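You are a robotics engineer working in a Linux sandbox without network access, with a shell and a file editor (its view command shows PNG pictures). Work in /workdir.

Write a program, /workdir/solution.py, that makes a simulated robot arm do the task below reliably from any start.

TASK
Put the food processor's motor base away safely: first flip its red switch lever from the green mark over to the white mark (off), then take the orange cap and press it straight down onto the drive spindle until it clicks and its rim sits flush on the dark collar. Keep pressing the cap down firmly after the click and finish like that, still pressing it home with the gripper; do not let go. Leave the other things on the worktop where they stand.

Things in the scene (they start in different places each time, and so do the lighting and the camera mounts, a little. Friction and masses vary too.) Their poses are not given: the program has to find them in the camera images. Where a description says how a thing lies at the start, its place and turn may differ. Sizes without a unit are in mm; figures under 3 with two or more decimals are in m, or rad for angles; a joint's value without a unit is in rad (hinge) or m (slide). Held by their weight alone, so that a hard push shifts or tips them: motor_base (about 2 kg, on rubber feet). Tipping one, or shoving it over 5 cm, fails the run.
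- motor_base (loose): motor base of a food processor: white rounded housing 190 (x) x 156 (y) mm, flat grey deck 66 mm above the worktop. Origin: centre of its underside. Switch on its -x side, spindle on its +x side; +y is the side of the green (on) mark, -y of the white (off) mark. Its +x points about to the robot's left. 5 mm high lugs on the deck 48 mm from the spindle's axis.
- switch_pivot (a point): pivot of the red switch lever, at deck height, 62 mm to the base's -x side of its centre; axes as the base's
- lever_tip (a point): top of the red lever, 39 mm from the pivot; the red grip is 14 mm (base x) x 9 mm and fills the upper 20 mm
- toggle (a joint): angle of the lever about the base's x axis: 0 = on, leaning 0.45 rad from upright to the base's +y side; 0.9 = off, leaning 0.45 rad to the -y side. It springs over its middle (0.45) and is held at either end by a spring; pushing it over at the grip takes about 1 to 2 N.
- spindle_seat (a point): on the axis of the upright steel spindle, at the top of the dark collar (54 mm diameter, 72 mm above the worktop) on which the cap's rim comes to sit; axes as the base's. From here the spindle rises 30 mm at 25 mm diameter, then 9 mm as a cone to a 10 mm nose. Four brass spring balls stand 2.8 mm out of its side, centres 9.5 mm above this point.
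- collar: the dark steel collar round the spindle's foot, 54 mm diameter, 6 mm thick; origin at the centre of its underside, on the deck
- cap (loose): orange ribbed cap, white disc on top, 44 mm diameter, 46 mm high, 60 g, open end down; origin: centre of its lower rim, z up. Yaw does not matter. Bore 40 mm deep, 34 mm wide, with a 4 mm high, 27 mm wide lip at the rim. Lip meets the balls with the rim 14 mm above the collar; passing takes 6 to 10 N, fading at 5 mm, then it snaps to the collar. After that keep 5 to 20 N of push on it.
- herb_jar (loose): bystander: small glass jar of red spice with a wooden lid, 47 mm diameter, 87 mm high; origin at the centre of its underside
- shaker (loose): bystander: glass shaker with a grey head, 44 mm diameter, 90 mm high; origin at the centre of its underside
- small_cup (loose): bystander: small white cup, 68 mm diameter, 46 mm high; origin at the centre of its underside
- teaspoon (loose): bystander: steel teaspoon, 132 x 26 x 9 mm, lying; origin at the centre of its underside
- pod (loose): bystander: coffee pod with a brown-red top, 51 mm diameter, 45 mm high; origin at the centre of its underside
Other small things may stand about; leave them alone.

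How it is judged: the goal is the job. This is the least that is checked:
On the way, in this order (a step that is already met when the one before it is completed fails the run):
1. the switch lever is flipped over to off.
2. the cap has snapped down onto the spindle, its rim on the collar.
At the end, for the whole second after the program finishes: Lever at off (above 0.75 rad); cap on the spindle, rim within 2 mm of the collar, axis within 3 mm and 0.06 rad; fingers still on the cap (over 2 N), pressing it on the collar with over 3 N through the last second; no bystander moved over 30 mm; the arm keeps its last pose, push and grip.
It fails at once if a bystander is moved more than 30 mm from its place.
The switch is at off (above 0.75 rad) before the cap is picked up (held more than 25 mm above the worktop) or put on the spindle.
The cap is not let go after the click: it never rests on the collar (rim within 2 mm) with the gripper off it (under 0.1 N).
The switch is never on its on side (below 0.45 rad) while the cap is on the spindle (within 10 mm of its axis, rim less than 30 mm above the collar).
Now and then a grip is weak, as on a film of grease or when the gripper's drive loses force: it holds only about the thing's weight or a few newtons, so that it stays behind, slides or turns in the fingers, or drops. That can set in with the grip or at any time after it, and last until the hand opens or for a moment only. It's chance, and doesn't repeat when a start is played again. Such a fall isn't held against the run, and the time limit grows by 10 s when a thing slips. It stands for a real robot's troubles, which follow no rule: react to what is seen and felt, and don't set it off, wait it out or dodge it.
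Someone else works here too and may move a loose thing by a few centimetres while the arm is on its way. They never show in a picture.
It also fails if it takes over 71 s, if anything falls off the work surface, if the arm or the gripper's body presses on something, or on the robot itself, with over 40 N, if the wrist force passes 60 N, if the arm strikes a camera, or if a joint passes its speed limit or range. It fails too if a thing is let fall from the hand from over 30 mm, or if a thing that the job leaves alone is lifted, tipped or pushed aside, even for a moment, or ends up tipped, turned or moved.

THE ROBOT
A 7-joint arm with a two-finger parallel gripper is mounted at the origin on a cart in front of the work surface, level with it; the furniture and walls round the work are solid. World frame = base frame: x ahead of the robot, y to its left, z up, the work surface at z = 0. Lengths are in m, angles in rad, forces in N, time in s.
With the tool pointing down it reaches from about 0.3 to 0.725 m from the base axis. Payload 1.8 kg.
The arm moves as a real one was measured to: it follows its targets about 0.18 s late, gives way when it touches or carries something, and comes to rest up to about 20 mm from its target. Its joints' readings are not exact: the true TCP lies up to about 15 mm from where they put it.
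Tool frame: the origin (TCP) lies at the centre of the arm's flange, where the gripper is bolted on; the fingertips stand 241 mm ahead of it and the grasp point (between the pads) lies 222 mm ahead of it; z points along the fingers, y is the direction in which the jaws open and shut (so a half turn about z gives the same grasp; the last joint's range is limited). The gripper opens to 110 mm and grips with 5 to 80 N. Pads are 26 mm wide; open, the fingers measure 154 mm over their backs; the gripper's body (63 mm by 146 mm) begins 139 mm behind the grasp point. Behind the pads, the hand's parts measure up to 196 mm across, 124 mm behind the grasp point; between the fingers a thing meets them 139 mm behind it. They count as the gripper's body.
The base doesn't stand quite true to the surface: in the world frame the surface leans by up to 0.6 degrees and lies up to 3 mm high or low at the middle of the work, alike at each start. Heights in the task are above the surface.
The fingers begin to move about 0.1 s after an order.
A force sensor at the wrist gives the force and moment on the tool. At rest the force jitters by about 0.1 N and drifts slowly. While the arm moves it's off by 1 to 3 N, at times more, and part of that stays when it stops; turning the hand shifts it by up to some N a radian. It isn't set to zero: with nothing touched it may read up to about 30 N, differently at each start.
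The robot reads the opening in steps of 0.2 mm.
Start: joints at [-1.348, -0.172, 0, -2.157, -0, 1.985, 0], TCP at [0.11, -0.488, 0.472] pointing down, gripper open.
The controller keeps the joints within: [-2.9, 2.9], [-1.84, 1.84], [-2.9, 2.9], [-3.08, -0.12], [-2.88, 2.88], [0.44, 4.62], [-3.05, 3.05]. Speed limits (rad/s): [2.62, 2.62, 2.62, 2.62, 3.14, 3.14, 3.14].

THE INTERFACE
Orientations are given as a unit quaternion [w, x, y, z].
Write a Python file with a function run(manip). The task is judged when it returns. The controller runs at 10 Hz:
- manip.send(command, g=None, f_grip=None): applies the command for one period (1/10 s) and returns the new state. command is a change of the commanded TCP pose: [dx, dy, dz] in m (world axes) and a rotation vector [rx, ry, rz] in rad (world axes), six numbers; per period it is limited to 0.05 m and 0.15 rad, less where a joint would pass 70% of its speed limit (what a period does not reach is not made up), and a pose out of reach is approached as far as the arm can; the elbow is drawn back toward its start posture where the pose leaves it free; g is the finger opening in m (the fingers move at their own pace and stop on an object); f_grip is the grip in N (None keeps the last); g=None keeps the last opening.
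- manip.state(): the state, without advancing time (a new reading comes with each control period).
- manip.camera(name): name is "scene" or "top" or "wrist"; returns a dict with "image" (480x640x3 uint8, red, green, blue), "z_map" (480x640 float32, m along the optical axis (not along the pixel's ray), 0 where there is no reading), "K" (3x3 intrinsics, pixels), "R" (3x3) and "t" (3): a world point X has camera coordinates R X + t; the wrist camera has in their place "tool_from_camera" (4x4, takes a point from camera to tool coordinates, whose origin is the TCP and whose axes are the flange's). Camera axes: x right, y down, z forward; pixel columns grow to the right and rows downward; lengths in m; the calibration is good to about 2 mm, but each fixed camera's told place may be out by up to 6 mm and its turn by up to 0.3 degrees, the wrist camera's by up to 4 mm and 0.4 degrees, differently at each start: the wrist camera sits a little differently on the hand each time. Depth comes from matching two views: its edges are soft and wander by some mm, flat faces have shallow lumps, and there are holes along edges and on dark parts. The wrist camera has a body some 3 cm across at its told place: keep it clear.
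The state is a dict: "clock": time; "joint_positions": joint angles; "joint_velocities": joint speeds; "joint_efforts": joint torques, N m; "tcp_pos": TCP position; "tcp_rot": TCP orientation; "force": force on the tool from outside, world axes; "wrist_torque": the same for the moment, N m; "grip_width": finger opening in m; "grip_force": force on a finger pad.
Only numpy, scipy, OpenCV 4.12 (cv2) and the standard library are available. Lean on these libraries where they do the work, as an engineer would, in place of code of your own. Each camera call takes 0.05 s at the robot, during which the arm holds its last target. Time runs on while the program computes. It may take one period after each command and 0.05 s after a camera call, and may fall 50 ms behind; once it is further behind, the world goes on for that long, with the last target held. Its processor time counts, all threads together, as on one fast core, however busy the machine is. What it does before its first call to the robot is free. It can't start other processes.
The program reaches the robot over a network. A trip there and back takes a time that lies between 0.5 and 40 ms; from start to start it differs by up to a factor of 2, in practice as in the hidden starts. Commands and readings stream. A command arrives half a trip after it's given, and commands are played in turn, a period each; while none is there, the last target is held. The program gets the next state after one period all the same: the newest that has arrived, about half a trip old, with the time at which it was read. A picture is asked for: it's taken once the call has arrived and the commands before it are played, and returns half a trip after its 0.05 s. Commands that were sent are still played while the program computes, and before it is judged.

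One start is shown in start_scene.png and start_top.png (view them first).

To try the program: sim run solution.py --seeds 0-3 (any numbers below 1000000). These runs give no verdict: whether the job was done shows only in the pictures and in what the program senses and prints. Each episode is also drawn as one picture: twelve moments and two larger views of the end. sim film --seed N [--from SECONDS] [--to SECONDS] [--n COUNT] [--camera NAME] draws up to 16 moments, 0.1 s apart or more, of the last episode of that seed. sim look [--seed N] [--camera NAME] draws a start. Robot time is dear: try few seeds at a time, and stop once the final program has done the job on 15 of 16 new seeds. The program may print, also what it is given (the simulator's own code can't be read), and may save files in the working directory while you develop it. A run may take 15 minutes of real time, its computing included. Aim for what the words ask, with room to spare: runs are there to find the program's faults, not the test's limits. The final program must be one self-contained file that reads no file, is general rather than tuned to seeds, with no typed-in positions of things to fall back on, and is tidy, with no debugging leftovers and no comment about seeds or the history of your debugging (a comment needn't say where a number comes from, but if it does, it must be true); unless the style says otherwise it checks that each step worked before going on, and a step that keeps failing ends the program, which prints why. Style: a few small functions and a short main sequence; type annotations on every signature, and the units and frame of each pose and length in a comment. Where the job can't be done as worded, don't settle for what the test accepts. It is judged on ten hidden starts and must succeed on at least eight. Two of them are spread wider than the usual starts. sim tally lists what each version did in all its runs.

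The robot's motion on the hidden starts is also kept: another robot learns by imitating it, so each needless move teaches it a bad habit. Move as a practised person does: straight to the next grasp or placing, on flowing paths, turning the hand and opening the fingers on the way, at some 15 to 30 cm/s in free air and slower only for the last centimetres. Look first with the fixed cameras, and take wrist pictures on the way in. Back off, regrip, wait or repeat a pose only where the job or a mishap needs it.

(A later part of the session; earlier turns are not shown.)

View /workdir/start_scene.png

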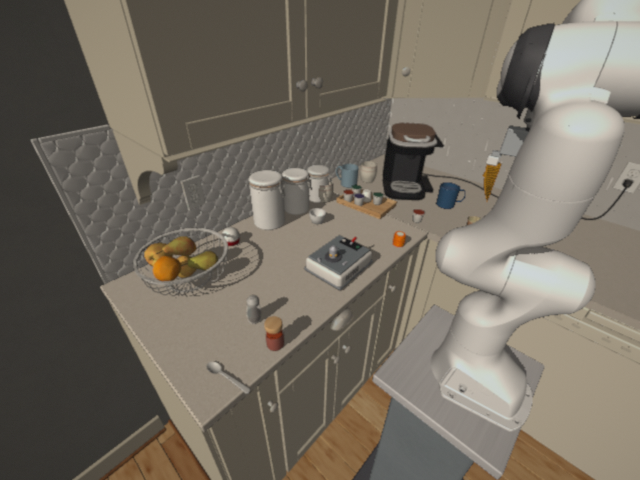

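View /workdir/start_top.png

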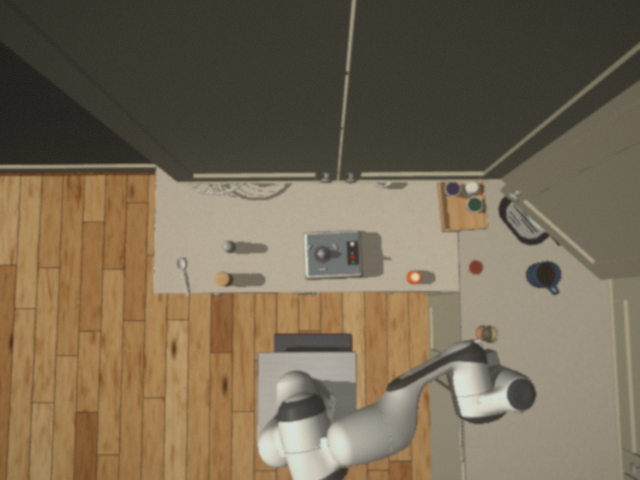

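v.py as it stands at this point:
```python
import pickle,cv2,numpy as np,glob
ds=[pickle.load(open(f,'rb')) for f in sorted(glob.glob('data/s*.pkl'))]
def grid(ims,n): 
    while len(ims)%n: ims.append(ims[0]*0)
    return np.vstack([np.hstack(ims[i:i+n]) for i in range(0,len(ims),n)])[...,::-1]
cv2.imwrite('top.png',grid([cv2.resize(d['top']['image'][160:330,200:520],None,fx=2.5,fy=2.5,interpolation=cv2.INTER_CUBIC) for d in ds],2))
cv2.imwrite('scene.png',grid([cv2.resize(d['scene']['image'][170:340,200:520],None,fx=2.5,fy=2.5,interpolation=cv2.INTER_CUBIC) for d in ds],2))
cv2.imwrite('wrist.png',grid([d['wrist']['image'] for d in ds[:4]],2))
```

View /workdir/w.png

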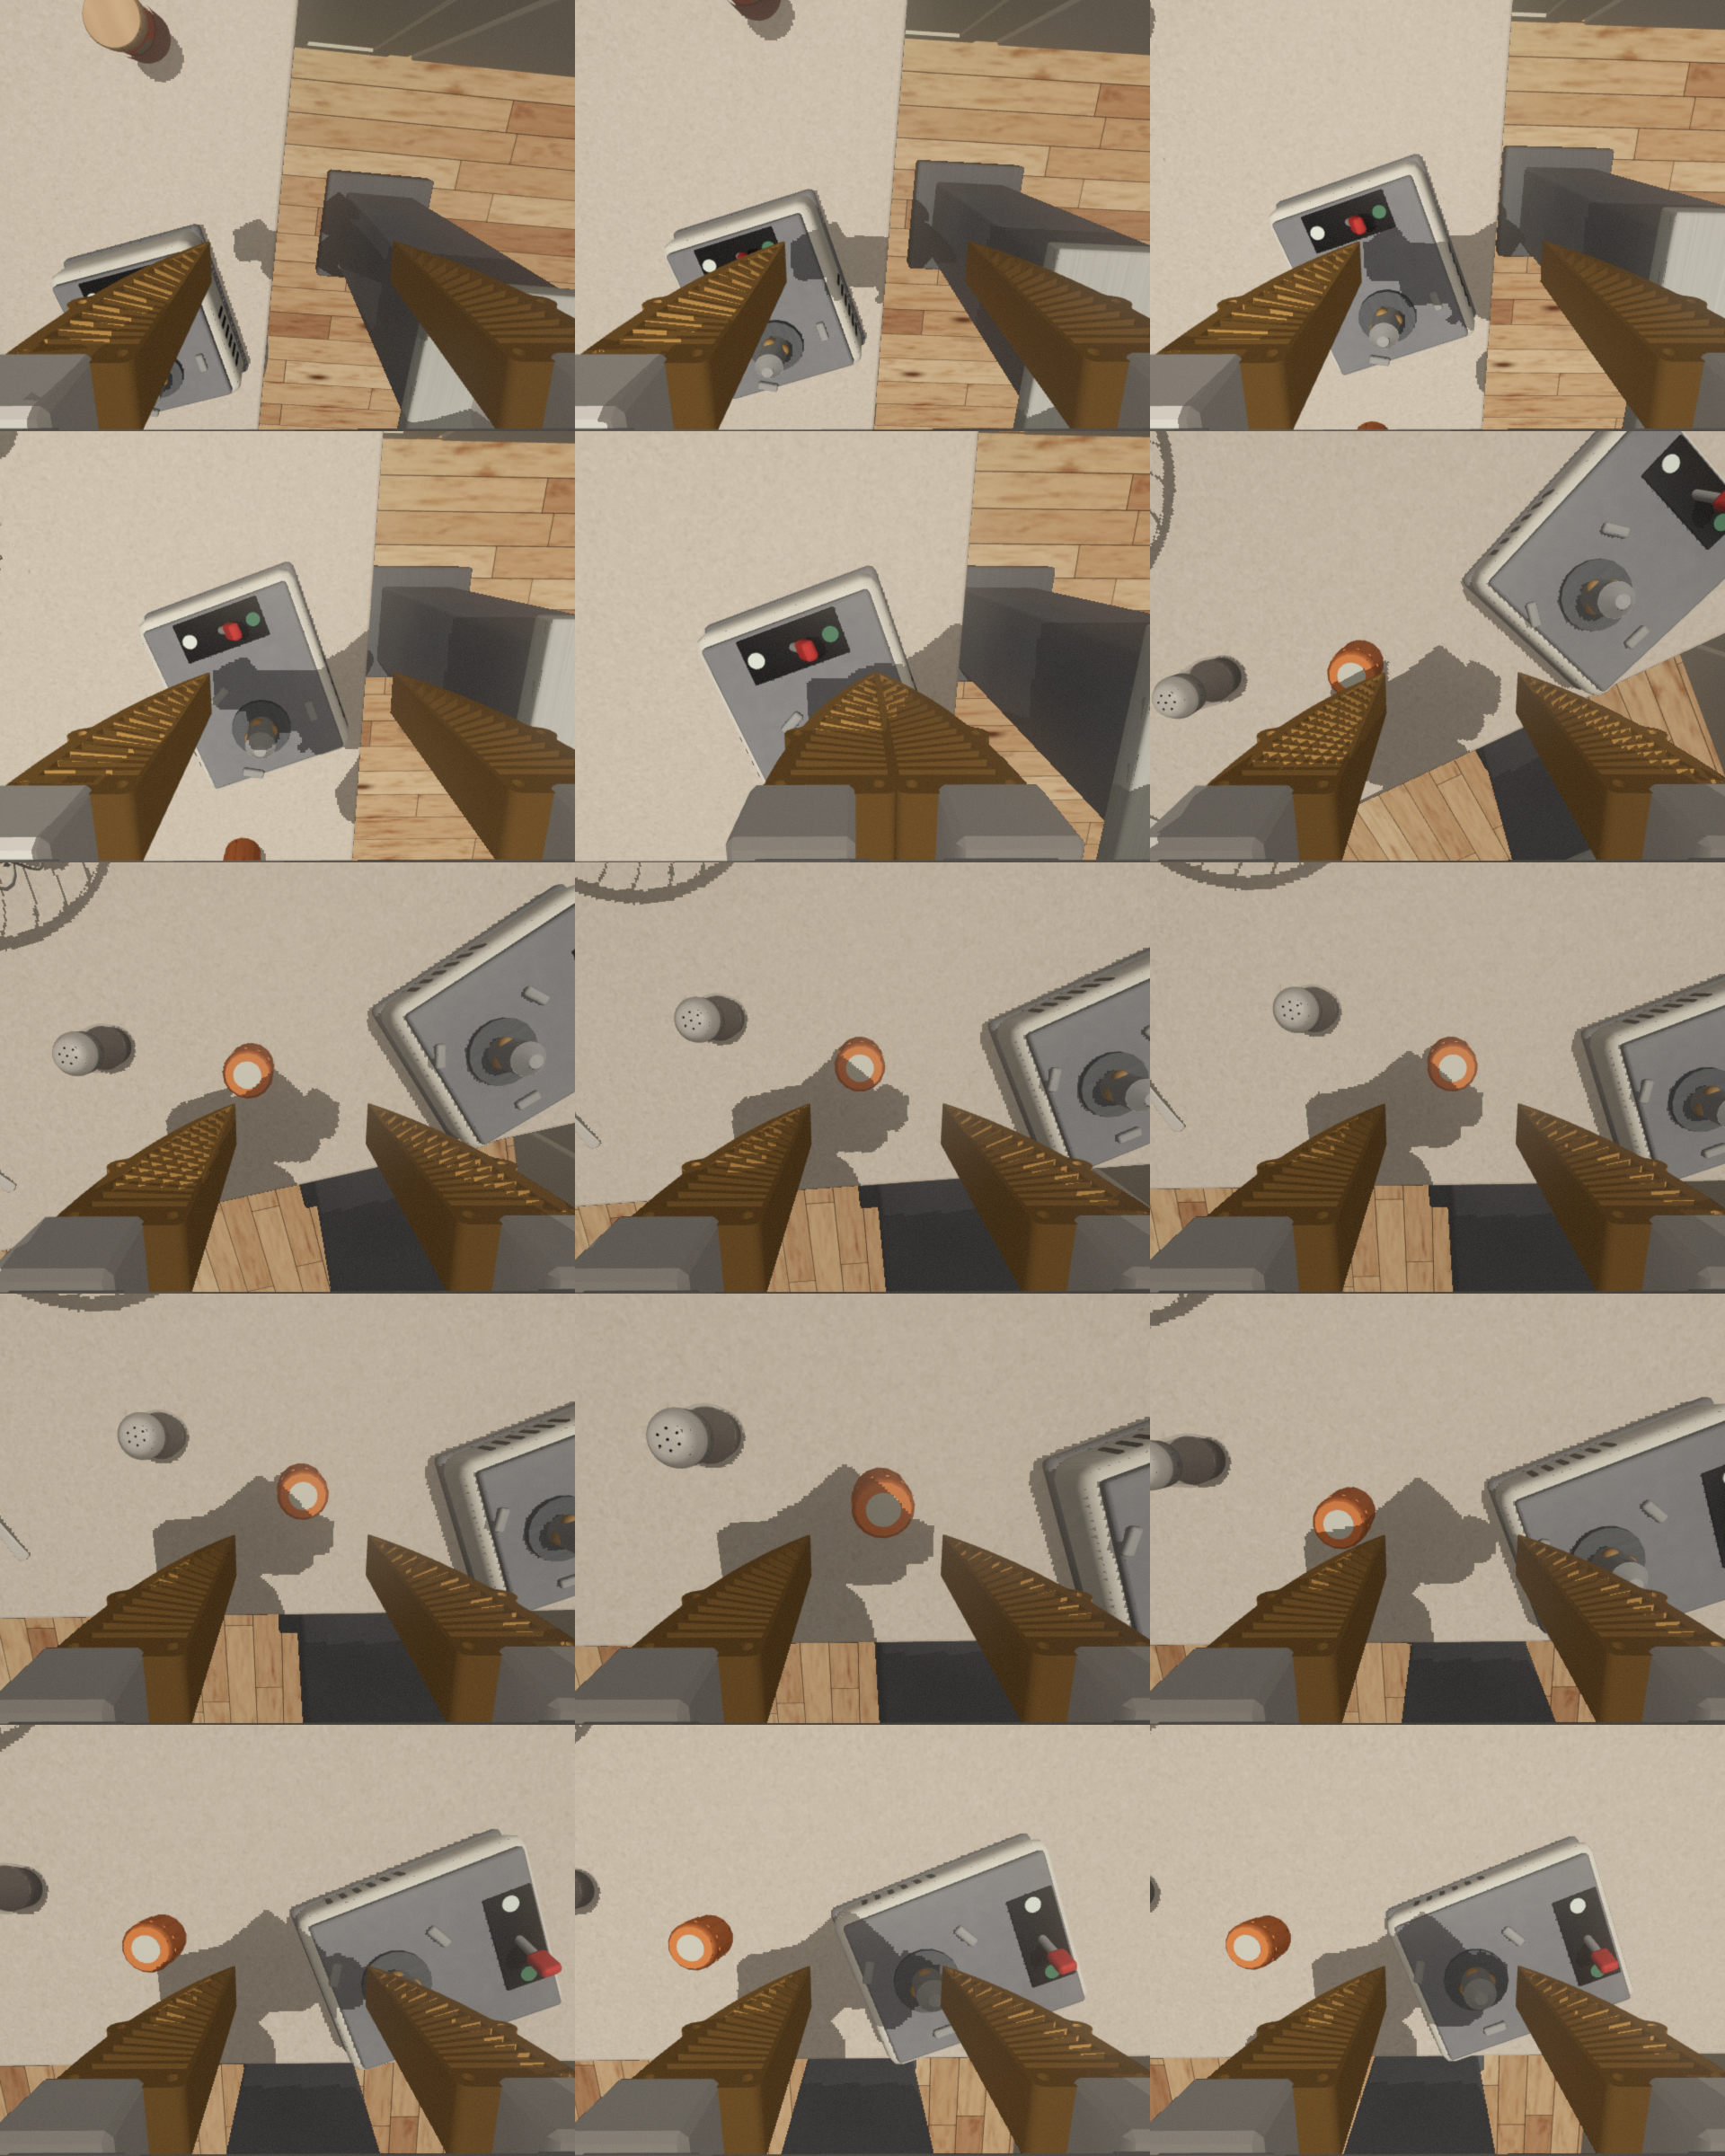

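```bash
cd /workdir; cat > a2.py <<'E'
import pickle,numpy as np,cv2
from scipy.spatial.transform import Rotation as Rot
np.set_printoptions(precision=2,suppress=True,linewidth=200)
log,pics,lev,cap=pickle.load(open('logs/p1.pkl','rb'))
def pose(a,b,u):
    Ra,Rb=[Rot.from_quat(s['tcp_rot'],scalar_first=True) for s in(a,b)]
    T=np.eye(4);T[:3,:3]=(Rot.from_rotvec(u*(Rb*Ra.inv()).as_rotvec())*Ra).as_matrix();T[:3,3]=a['tcp_pos']+u*(b['tcp_pos']-a['tcp_pos']);return T
def cloud(c,T):
    v,u=np.mgrid[:480,:640];K=c['K'];z=c['z_map']
    P=np.stack([(u-K[0,2])/K[0,0]*z,(v-K[1,2])/K[1,1]*z,z],-1)
    return P@T[:3,:3].T+T[:3,3]
for u in(0,.33,.67,1,1.33):
  print('u',u)
  for i in (1,2,3,4,5,12,13,14):
    t,n,a,c,b=pics[i];T=pose(a,b,u)@c['tool_from_camera'];P=cloud(c,T)
    hsv=cv2.cvtColor(c['image'],cv2.COLOR_RGB2HSV)
    m=(c['z_map']>0)&(hsv[...,2]>190)&(np.linalg.norm(P-lev-[.045,.015,-.02],axis=-1)<.022)
    print(t,m.sum(),P[m].mean(0)*1e3,end=' | ')
  print()
  for i in (6,7,8,9,10,11,12,13,14):
    t,n,a,c,b=pics[i];T=pose(a,b,u)@c['tool_from_camera'];P=cloud(c,T)
    hsv=cv2.cvtColor(c['image'],cv2.COLOR_RGB2HSV)
    m=(c['z_map']>0)&(hsv[...,1]<70)&(np.linalg.norm(P-cap,axis=-1)<.03)&(P[...,2]>.035)
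    print(t,P[m].mean(0)*1e3,end=' | ')
  print()
ims=[]
for i in (3,14,5):
    t,n,a,c,b=pics[i];T=pose(a,b,1)@c['tool_from_camera'];P=cloud(c,T)
    m=(c['z_map']>0)&(np.linalg.norm(P[...,:2]-lev[:2]-[0,.05],axis=-1)<.09)&(abs(P[...,2]-.066)<.012)
    q=P[m]
    for it in range(4):
        w=np.linalg.lstsq(np.c_[q[:,:2],np.ones(len(q))],q[:,2],rcond=None)[0];r=q[:,2]-np.c_[q[:,:2],np.ones(len(q))]@w;q=q[abs(r)<2*r.std()]
    print(w*1e3,r.std())
    yaw=np.pi/2+.36;g=(np.mgrid[:720,:720]-360)/3000;X=g[1];Y=-g[0]
    wx=lev[0]+.035+X*np.cos(yaw)-Y*np.sin(yaw);wy=lev[1]+.06+X*np.sin(yaw)+Y*np.cos(yaw);W=np.stack([wx,wy,w[0]*wx+w[1]*wy+w[2]],-1)
    C=(W-T[:3,3])@T[:3,:3]@c['K'].T;uv=(C[...,:2]/C[...,2:]).astype('f4')
    ims.append(cv2.remap(c['image'],uv[...,0],uv[...,1],cv2.INTER_CUBIC))
cv2.imwrite('o.png',np.hstack(ims[:2])[...,::-1])
# finger shape
t,n,a,c,b=pics[4];P=cloud(c,c['tool_from_camera'])
for z in np.arange(.13,.245,.01):
    m=(abs(P[...,2]-z)<.001)&(c['z_map']>0)
    if m.sum():print(round(z,3),np.percentile(P[m][:,0],[1,50,99])*1e3,np.percentile(P[m][:,1],[1,99])*1e3)
E
python3 a2.py
```

View /workdir/o.png

```text
u 0
mv 67 [ 520.56 -159.6    75.96] | mv 98 [ 522.21 -158.19   76.41] | rest 117 [ 525.42 -156.46   77.49] | closed 194 [ 526.16 -154.58   77.61] | mv 211 [ 522.19 -155.8    80.21] | mv 238 [ 524.94 -151.22   79.07] | mv 216 [ 524.3  -153.02   78.69] | sp 183 [ 523.82 -154.76   79.37] | 
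mv [489.97 129.2   54.41] | mv [489.84 129.84  55.1 ] | cap [490.23 131.49  55.35] | mv [490.45 131.9   56.94] | cap2 [488.79 133.5   55.51] | mv [487.95 134.74  52.33] | mv [487.9  132.19  51.94] | mv [487.34 130.42  51.28] | sp [487.08 127.98  51.36] | 
u 0.33
mv 105 [ 523.35 -158.1    75.04] | mv 122 [ 524.32 -156.96   76.33] | rest 117 [ 525.41 -156.47   77.49] | closed 193 [ 526.15 -154.6    77.63] | mv 259 [ 526.81 -151.69   81.08] | mv 225 [ 524.78 -153.57   80.08] | mv 200 [ 524.24 -154.46   79.44] | sp 182 [ 523.82 -154.79   79.39] | 
mv [489.83 132.17  54.76] | mv [490.02 131.38  55.19] | cap [490.21 131.54  55.36] | mv [490.26 131.7   55.18] | cap2 [488.81 133.51  55.53] | mv [487.82 131.15  53.69] | mv [487.81 129.58  52.95] | mv [487.42 128.61  52.02] | sp [487.07 127.92  51.34] | 
u 0.67
mv 123 [ 526.55 -155.79   74.14] | mv 134 [ 526.62 -155.31   76.23] | rest 117 [ 525.41 -156.48   77.49] | closed 193 [ 526.14 -154.63   77.65] | mv 228 [ 530.84 -146.46   81.9 ] | mv 154 [ 524.16 -154.96   81.1 ] | mv 153 [ 523.99 -155.34   80.16] | sp 181 [ 523.82 -154.83   79.41] | 
mv [489.47 135.32  55.12] | mv [490.16 132.99  55.28] | cap [490.2  131.59  55.37] | mv [489.52 131.63  53.33] | cap2 [488.82 133.51  55.54] | mv [487.75 127.44  55.13] | mv [487.71 126.94  53.96] | mv [487.47 126.79  52.76] | sp [487.06 127.86  51.33] | 
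u 1
mv 127 [ 529.58 -153.17   73.3 ] | mv 140 [ 528.83 -153.54   76.15] | rest 117 [ 525.41 -156.49   77.49] | closed 193 [ 526.14 -154.67   77.67] | mv 111 [ 533.25 -141.53   82.61] | mv 79 [ 523.74 -156.08   82.06] | mv 106 [ 523.7  -156.17   80.89] | sp 181 [ 523.81 -154.88   79.43] | 
mv [489.11 138.37  55.47] | mv [490.26 134.56  55.36] | cap [490.2  131.64  55.37] | mv [488.8  131.59  51.54] | cap2 [488.84 133.51  55.55] | mv [487.   124.31  56.51] | mv [487.44 124.49  54.95] | mv [487.5  125.01  53.49] | sp [487.06 127.79  51.32] | 
u 1.33
mv 121 [ 532.42 -150.39   72.4 ] | mv 136 [ 530.82 -151.64   76.06] | rest 117 [ 525.41 -156.49   77.49] | closed 193 [ 526.13 -154.71   77.68] | mv 1 [ 535.23 -136.01   82.34] | mv 15 [ 523.37 -156.99   83.09] | mv 56 [ 523.55 -156.74   81.63] | sp 180 [ 523.79 -154.93   79.46] | 
mv [488.78 141.34  55.83] | mv [490.35 136.11  55.45] | cap [490.19 131.69  55.38] | mv [488.06 131.53  49.74] | cap2 [488.85 133.51  55.56] | mv [485.97 121.82  57.82] | mv [486.79 122.56  55.89] | mv [487.23 123.56  54.18] | sp [487.05 127.73  51.31] | 
[ 21.03 -30.87  59.38] 0.0009090992797014069
[ 20.29 -20.59  62.97] 0.0007820086262181846
[18.94 -7.55 67.35] 0.0005744678366971695
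0.13 [ 7.23  9.19 10.44] [-40.11  36.7 ]
0.14 [ 1.48  9.36 10.3 ] [-40.39  35.68]
0.15 [-1.86  9.27 10.28] [-39.07  40.16]
0.16 [ 3.    9.28 10.21] [-41.09  38.85]
0.17 [ 5.06  9.33 10.12] [-36.2   32.58]
0.18 [ 1.45  9.13 10.22] [-38.59  35.21]
0.19 [-2.64  8.88  9.94] [-31.77  33.46]
0.2 [-19.03   8.83   9.98] [-23.81  56.76]
0.21 [-4.24  8.85 10.16] [-29.22  29.03]
0.22 [-85.87   8.74   9.7 ] [-44.63 125.34]
0.23 [-4.91  8.75  9.57] [-14.22  31.  ]
0.24 [-12.25   7.37   8.92] [-9.76 39.27]
```

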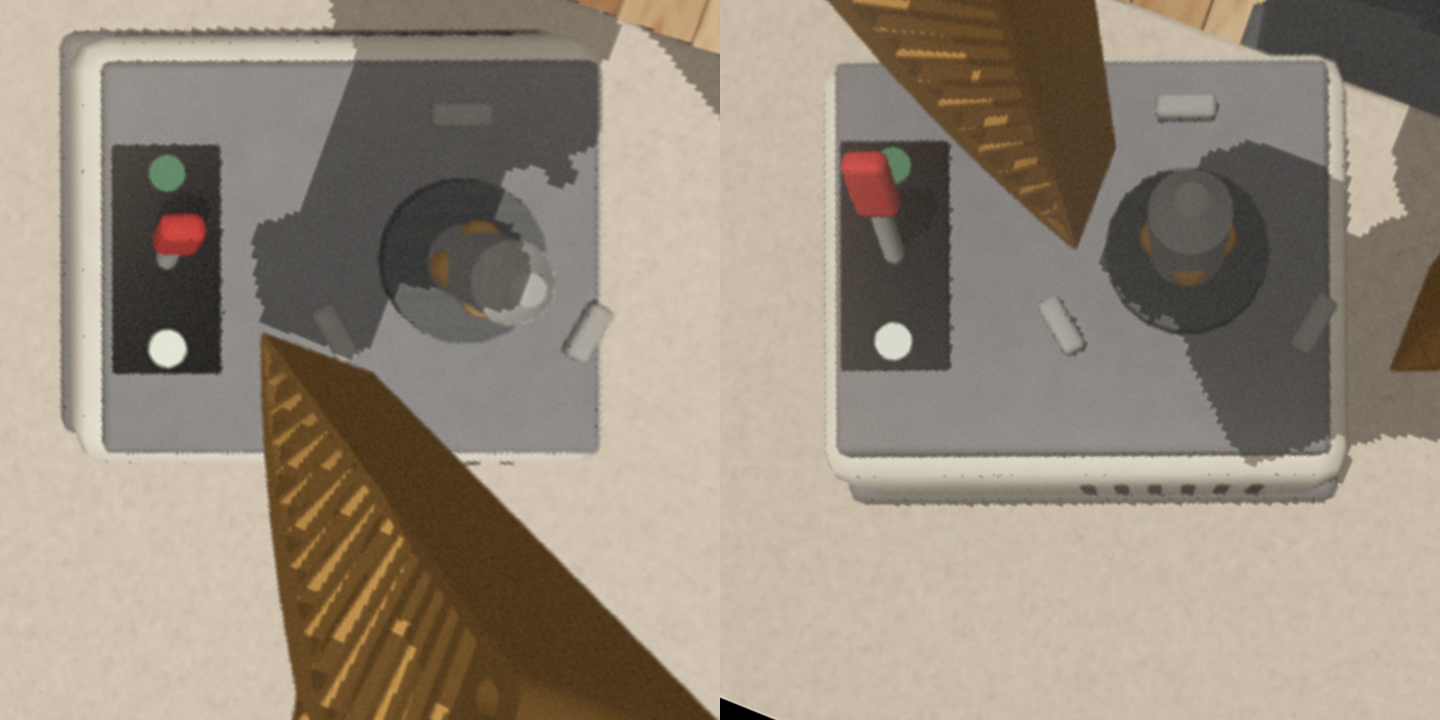

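```bash
cd /workdir; cat > part1.py <<'E'
"""Switch the food processor's motor base off, then press its cap onto the spindle.

Lengths are in m, angles in rad, forces in N and times in s. Frames:
  world    the robot's base frame, as the joint readings give it
  worktop  the world frame, levelled picture by picture so that the worktop is z = 0
  base     the motor base: origin at the centre of its underside, +x toward the spindle
  hand     the tool's axes, with the origin at the grasp point between the pads
"""
from collections.abc import Callable, Iterator
from dataclasses import dataclass
from typing import Any

import cv2
import numpy as np
from scipy.optimize import minimize
from scipy.spatial.transform import Rotation

Array = np.ndarray

# Motor base (m, base frame).
HOUSING = np.array([0.190, 0.156])
DECK_Z = 0.066
DECK_HALF = np.array([0.083, 0.066])
PIVOT = np.array([-0.062, 0.0, DECK_Z])
PLATE_HALF = np.array([0.018, 0.038])  # black switch plate round the pivot
MARK_Y, MARK_RADIUS = 0.029, 0.006
GRIP_ON = PIVOT + 0.031 * np.array([0.0, np.sin(0.45), np.cos(0.45)])  # on the red grip
GRIP_OFF = GRIP_ON * [1, -1, 1]
LEVER_TOP_Z = 0.105
SEAT = np.array([0.035, 0.0, 0.072])
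SPINDLE_HEIGHT = 0.039  # above the seat

# Cap (m).
CAP_HEIGHT, CAP_RADIUS = 0.046, 0.022
DISC_RADIUS, RING_RADIUS = 0.0135, 0.0175  # white disc; middle of the orange ring round it

# Hand (m, along the tool's z).
FLANGE_TO_GRASP, GRASP_TO_TIP = 0.222, 0.019

UP = np.array([0.0, 0.0, 1.0])


class Failure(Exception):
    """A step that keeps failing; the message says why."""


@dataclass(frozen=True)
class Pose:
    """A rigid transform: position (m) and orientation of one frame in another."""
    pos: Array
    rot: Rotation

    def __mul__(self, other: "Pose") -> "Pose":
        return Pose(self.at(other.pos), self.rot * other.rot)

    def at(self, points: Array) -> Array:
        """Points (m) of this frame, expressed in the outer frame."""
        return points @ self.rot.as_matrix().T + self.pos

    def inv(self) -> "Pose":
        return Pose(-self.rot.inv().apply(self.pos), self.rot.inv())

    @property
    def yaw(self) -> float:
        """Heading (rad) of the x axis in the outer frame."""
        x_axis = self.rot.as_matrix()[:, 0]
        return float(np.arctan2(x_axis[1], x_axis[0]))


def flat(x: float, y: float, z: float = 0.0, yaw: float = 0.0) -> Pose:
    """An upright pose at (x, y, z) m, turned by yaw rad."""
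    return Pose(np.array([x, y, z]), Rotation.from_rotvec(yaw * UP))


# ---------------------------------------------------------------- seeing

class View:
    """One colour and depth picture, levelled on the worktop."""

    def __init__(self, shot: dict[str, Any], camera: Pose) -> None:
        """camera: the camera's pose in the world frame."""
        self.image, self.K = shot["image"], shot["K"]
        self.depth = np.where(shot["z_map"] > 0, shot["z_map"], np.float32(np.nan))
        self.worktop = fit_worktop(camera.at(self.cloud(8)))  # world frame
        self.camera = self.worktop.inv() * camera  # worktop frame
        self.height = self.camera.at(self.cloud(2))[..., 2].astype(np.float32)  # m, half size
        self.height = cv2.resize(self.height, self.depth.shape[::-1], interpolation=cv2.INTER_NEAREST)

    def cloud(self, stride: int) -> Array:
        """Every stride-th pixel as a point (m, camera frame), NaN without depth."""
        v, u = np.ogrid[:self.depth.shape[0]:stride, :self.depth.shape[1]:stride]
        z = self.depth[::stride, ::stride]
        return np.dstack([(u - self.K[0, 2]) / self.K[0, 0] * z, (v - self.K[1, 2]) / self.K[1, 1] * z, z])

    def chart(self, layer: Array, centre: Pose, half: int, cell: float) -> Array:
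        """A layer of the picture redrawn on the xy plane of centre (worktop frame).

        The chart reaches half cells of cell m to each side; columns run along x, rows along y.
        """
        plane = self.camera.inv() * centre
        axes = plane.rot.as_matrix()[:, :2] * cell
        homography = self.K @ np.column_stack([axes, plane.pos - half * axes.sum(axis=1)])
        return cv2.warpPerspective(layer, homography, (2 * half + 1,) * 2,
                                   flags=cv2.INTER_LINEAR | cv2.WARP_INVERSE_MAP,
                                   borderMode=cv2.BORDER_REPLICATE)


def fit_worktop(cloud: Array) -> Pose:
    """The worktop frame in the world frame, from a cloud (m, world frame)."""
    points = cloud[(np.abs(cloud[..., 2]) < 0.035) & (np.linalg.norm(cloud[..., :2], axis=-1) < 0.9)]
    design = np.column_stack([points[:, :2], np.ones(len(points))])
    inliers = np.ones(len(points), bool)
    for band in (0.015, 0.008, 0.005, 0.004, 0.004):  # m
        plane = np.linalg.lstsq(design[inliers], points[inliers, 2], rcond=None)[0]
        inliers = np.abs(design @ plane - points[:, 2]) < band
    return Pose(plane[2] * UP, Rotation.from_rotvec([plane[1], -plane[0], 0.0]))


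def deck_edges() -> tuple[Array, Array]:
    """Points (m, base frame xy) on the deck's visible edges, and their dark-to-bright normals."""
    points, normals = [], []
    sides = [(PIVOT[:2], PLATE_HALF, n, 40) for n in ([1, 0], [0, 1], [0, -1])]
    sides += [(np.zeros(2), DECK_HALF, n, 20) for n in ([1, 0], [-1, 0], [0, 1], [0, -1])]
    for centre, half, normal, count in sides:
        along = np.linspace(-0.9, 0.9, count)[:, None] * normal[::-1]
        points.append(centre + (along + normal) * half)
        normals.append(np.tile(normal, (count, 1)))
    angles = np.linspace(0, 2 * np.pi, 30, endpoint=False)
    circle = np.column_stack([np.cos(angles), np.sin(angles)])
    for mark_y in (MARK_Y, -MARK_Y):
        points.append(PIVOT[:2] + [0, mark_y] + MARK_RADIUS * circle)
        normals.append(-circle)
    return np.vstack(points), np.vstack(normals)


EDGE_POINTS, EDGE_NORMALS = deck_edges()


def edge_field(view: View, centre: Pose, half: int, cell: float) -> Array:
    """Brightness gradients on a chart (see View.chart), evened out so that shadows count little."""
    grey = view.chart(cv2.cvtColor(view.image, cv2.COLOR_RGB2GRAY), centre, half, cell)
    bright = cv2.GaussianBlur(np.log(grey.astype(np.float32) + 8), (0, 0), 1.2)
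    gx, gy = (cv2.Sobel(bright, cv2.CV_32F, *order) for order in ((1, 0), (0, 1)))
    clear = ~(view.chart(view.height, centre, half, cell) > DECK_Z + 0.015)
    weight = clear / np.sqrt(gx ** 2 + gy ** 2 + 1.0)
    return cv2.merge([gx * weight, gy * weight])


def turned_edges(yaw: float, cell: float) -> tuple[Array, Array]:
    """The deck's edges turned by yaw rad: points in cells of cell m, and normals."""
    turn = np.array([[np.cos(yaw), np.sin(yaw)], [-np.sin(yaw), np.cos(yaw)]])
    return EDGE_POINTS @ turn / cell, EDGE_NORMALS @ turn


def search_deck(view: View, guess: Pose) -> Pose:
    """The best match of the deck within 7 cm and 0.35 rad of guess (both in the worktop frame)."""
    cell, half, reach = 0.002, 53, 35  # m; cells; cells
    field = edge_field(view, guess, half + reach, cell)
    matches = []
    for yaw in np.linspace(-0.35, 0.35, 15):
        points, normals = turned_edges(yaw, cell)
        template = np.zeros((2 * half + 1, 2 * half + 1, 2), np.float32)
        np.add.at(template, tuple(np.rint(points[:, ::-1] + half).astype(int).T), normals)
        _, score, _, (column, row) = cv2.minMaxLoc(cv2.matchTemplate(field, template, cv2.TM_CCORR))
        matches.append((score, (column - reach) * cell, (row - reach) * cell, 0.0, yaw))
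    return guess * flat(*max(matches)[1:])


def refine_deck(view: View, guess: Pose) -> tuple[Pose, float]:
    """The deck's pose near guess (both in the worktop frame), and how well its edges match (0 to 1)."""
    cell, half = 0.001, 100  # m; cells
    field = edge_field(view, guess, half, cell)

    def misfit(shift: Array) -> float:
        """shift: x and y in cells, yaw in hundredths of a rad."""
        points, normals = turned_edges(shift[2] / 100, cell)
        found = cv2.remap(field, (points + shift[:2] + half).astype(np.float32)[None], None, cv2.INTER_LINEAR)
        return -float((found[0] * normals).sum(axis=1).mean())

    best = minimize(misfit, np.zeros(3), method="Nelder-Mead",
                    options={"initial_simplex": np.eye(4, 3), "xatol": 0.05, "fatol": 1e-3})
    return guess * flat(*best.x[:2] * cell, 0.0, best.x[2] / 100), -best.fun


def find_base(view: View, guess: Pose) -> Pose | None:
    """The motor base's pose near guess (both in the world frame), or None if too little of it shows."""
    near = view.worktop.inv() * guess
    deck = search_deck(view, flat(*near.pos[:2], DECK_Z, near.yaw))
    deck, match = refine_deck(view, deck)
    DBG['match']=match
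    return view.worktop * deck * flat(0, 0, -DECK_Z) if match > 0.3 else None


def shows_red(view: View, point: Array) -> bool:
    """Whether the picture is lever-red at a point (m, world frame)."""
    patch = view.chart(view.image, flat(*view.worktop.inv().at(point)), 4, 0.001)
    hue, saturation, _ = cv2.split(cv2.cvtColor(patch, cv2.COLOR_RGB2HSV))
    return bool(np.mean(((hue < 7) | (hue > 170)) & (saturation > 100)) > 0.4)


def orange(image: Array) -> Array:
    """Saturation (0 to 255) where the hue is orange, else 0."""
    hue, saturation, _ = cv2.split(cv2.cvtColor(image, cv2.COLOR_RGB2HSV))
    return saturation * ((hue >= 4) & (hue <= 26))


def find_cap(view: View, guess: Array, reach: float) -> Array | None:
    """Centre of the cap's white disc within reach m of guess (both m, world frame), or None."""
    cell = 0.001 if reach < 0.2 else 0.002  # m
    half, ring = round((reach + CAP_RADIUS) / cell), round(RING_RADIUS / cell)  # cells
    centre = flat(*view.worktop.inv().at(guess))
    colour = cv2.blur(orange(view.chart(view.image, centre, half, cell)), (3, 3))
    heights = view.chart(view.height, centre, half, cell)
    blank = np.zeros((2 * ring + 1,) * 2, np.uint8)
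    circle = cv2.circle(blank.copy(), (ring, ring), ring, 1, 1)
    inside = cv2.circle(blank.copy(), (ring, ring), ring, 1, -1) > 0
    core = cv2.circle(blank.copy(), (ring, ring), ring // 3, 1, -1)
    contrast = cv2.subtract(cv2.erode(colour, circle), cv2.dilate(colour, core))
    contrast[np.abs(heights - centre.pos[2]) > 0.03] = 0
    _, score, _, (column, row) = cv2.minMaxLoc(contrast[ring:-ring, ring:-ring])
    DBG['score']=score
    if score < 35:
        return None
    window = np.s_[row:row + 2 * ring + 1, column:column + 2 * ring + 1]
    disc = inside & (colour[window] < (np.median(colour[window][circle > 0]) + np.median(colour[window][core > 0])) / 2)
    rows, columns = np.nonzero(disc)
    seen = centre.at(np.array([columns.mean() + column - half, rows.mean() + row - half, 0.0]) * cell)
    ray = seen - view.camera.pos
    stretch = (np.nanmedian(heights[window][disc]) - view.camera.pos[2]) / ray[2]
    radius = np.sqrt(disc.sum() / np.pi) * cell * stretch
    DBG['radius']=radius
    return view.worktop.at(view.camera.pos + stretch * ray) if abs(radius - DISC_RADIUS) < 0.003 else None
DBG={}
E
cat > t1.py <<'E'
from part1 import *
import pickle,glob,time
cv2.setNumThreads(1)
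np.set_printoptions(precision=1,suppress=True,linewidth=200)
def fixed(c): return View(c,Pose(c['t'],Rotation.from_matrix(c['R'])).inv())
for f in sorted(glob.glob('data/s*.pkl')):
    d=pickle.load(open(f,'rb'));t=time.time();v=fixed(d['top'])
    P=v.camera.at(v.cloud(1));m=(abs(P[...,2]-DECK_Z)<.015)&(np.hypot(P[...,0],P[...,1])<.7)&(P[...,0]>.25)
    k,lab,st,_=cv2.connectedComponentsWithStats(m.astype('u1'));j=1+st[1:,4].argmax()
    (x,y),(a,b),ang=cv2.minAreaRect(P[lab==j][:,:2].astype('f4'));yaw=(np.radians(ang)+(a<b)*np.pi/2)%np.pi
    B=find_base(v,v.worktop*flat(x,y,0,yaw))
    c=find_cap(v,v.worktop.at(np.array([.3,0,.046])),.65)
    print(f,np.array([x,y,a,b,yaw])*1e3,B.pos*1e3,round(B.yaw,3),c if c is None else c*1e3,DBG,shows_red(v,B.at(GRIP_ON)),shows_red(v,B.at(GRIP_OFF)),round(time.time()-t,3))
    s=fixed(d['scene']);B2=find_base(s,B);c=find_cap(s,c,.1);print('    scene',B2 and (B2.pos*1e3,round(B2.yaw,3)),c if c is None else c*1e3,DBG)
    w=d['wrist'];T=w['tool_from_camera'];v.depth=np.where(w['z_map']>0,w['z_map'],np.nan);v.K=w['K'];P=v.cloud(1)@T[:3,:3].T+T[:3,3]
    m=(abs(P[...,2]-.2)<.02)&(abs(P[...,1])<.1)
    q=P[m];fr=q[(abs(q[:,1])>.063)&(abs(q[:,1])<.07)];inn=q[(abs(q[:,0])<.004)&(abs(q[:,1])<.062)]
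    print('    finger x',np.median(fr[:,0]).round(4)*1e3,'y',np.median(inn[inn[:,1]>0,1]).round(4)*1e3,np.median(inn[inn[:,1]<0,1]).round(4)*1e3)
log,pics,lev,cap=pickle.load(open('logs/p1.pkl','rb'))
for t,n,a,c,b in pics:
    u=1-.05/(b['clock']-a['clock']);Ra,Rb=[Rotation.from_quat(s['tcp_rot'],scalar_first=True) for s in(a,b)]
    F=Pose(a['tcp_pos']+u*(b['tcp_pos']-a['tcp_pos']),Rotation.from_rotvec(u*(Rb*Ra.inv()).as_rotvec())*Ra);T=c['tool_from_camera']
    DBG.clear();t0=time.time();v=View(c,F*Pose(T[:3,3],Rotation.from_matrix(T[:3,:3])));t1=time.time()
    B=find_base(v,flat(.48,-.12,0,1.8));t2=time.time();C=find_cap(v,cap,.08);t3=time.time()
    print(t,v.worktop.rot.as_rotvec()[:2]*1e3,B and (B.at(SEAT)*1e3,round(B.yaw,3),shows_red(v,B.at(GRIP_ON)),shows_red(v,B.at(GRIP_OFF))),C if C is None else (C*1e3,v.worktop.inv().at(C)[2].round(4)),{k:round(float(x),4) for k,x in DBG.items()},np.diff([t0,t1,t2,t3])*1e3)
    if B:
        dk=v.worktop.inv()*B*flat(0,0,DECK_Z);h=v.chart(v.height,dk,60,.001);print('     deck h',np.nanmedian(h[abs(h-.066)<.01]).round(4))
E
OMP_NUM_THREADS=1 python3 t1.py
```

```text
data/s0.pkl [ 505.1 -136.6  178.3  149.3 1171.8] [ 505.4 -135.     6.9] 1.187 [526.7 258.8  53.7] {'match': np.float64(0.37639221363013614), 'score': 110.0, 'radius': np.float64(0.010590843358898145)} True False 1.237
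    scene None [518.4 256.3  48.6] {'match': np.float64(0.2614093713096353), 'score': 100.0, 'radius': np.float64(0.011845158204309572)}
    finger x 7.8 y 56.599999999999994 -53.400000000000006
Traceback (most recent call last):
  File "/workdir/t1.py", line 13, in <module>
    print(f,np.array([x,y,a,b,yaw])*1e3,B.pos*1e3,round(B.yaw,3),c if c is None else c*1e3,DBG,shows_red(v,B.at(GRIP_ON)),shows_red(v,B.at(GRIP_OFF)),round(time.time()-t,3))
                                        ^^^^^
AttributeError: 'NoneType' object has no attribute 'pos'
```

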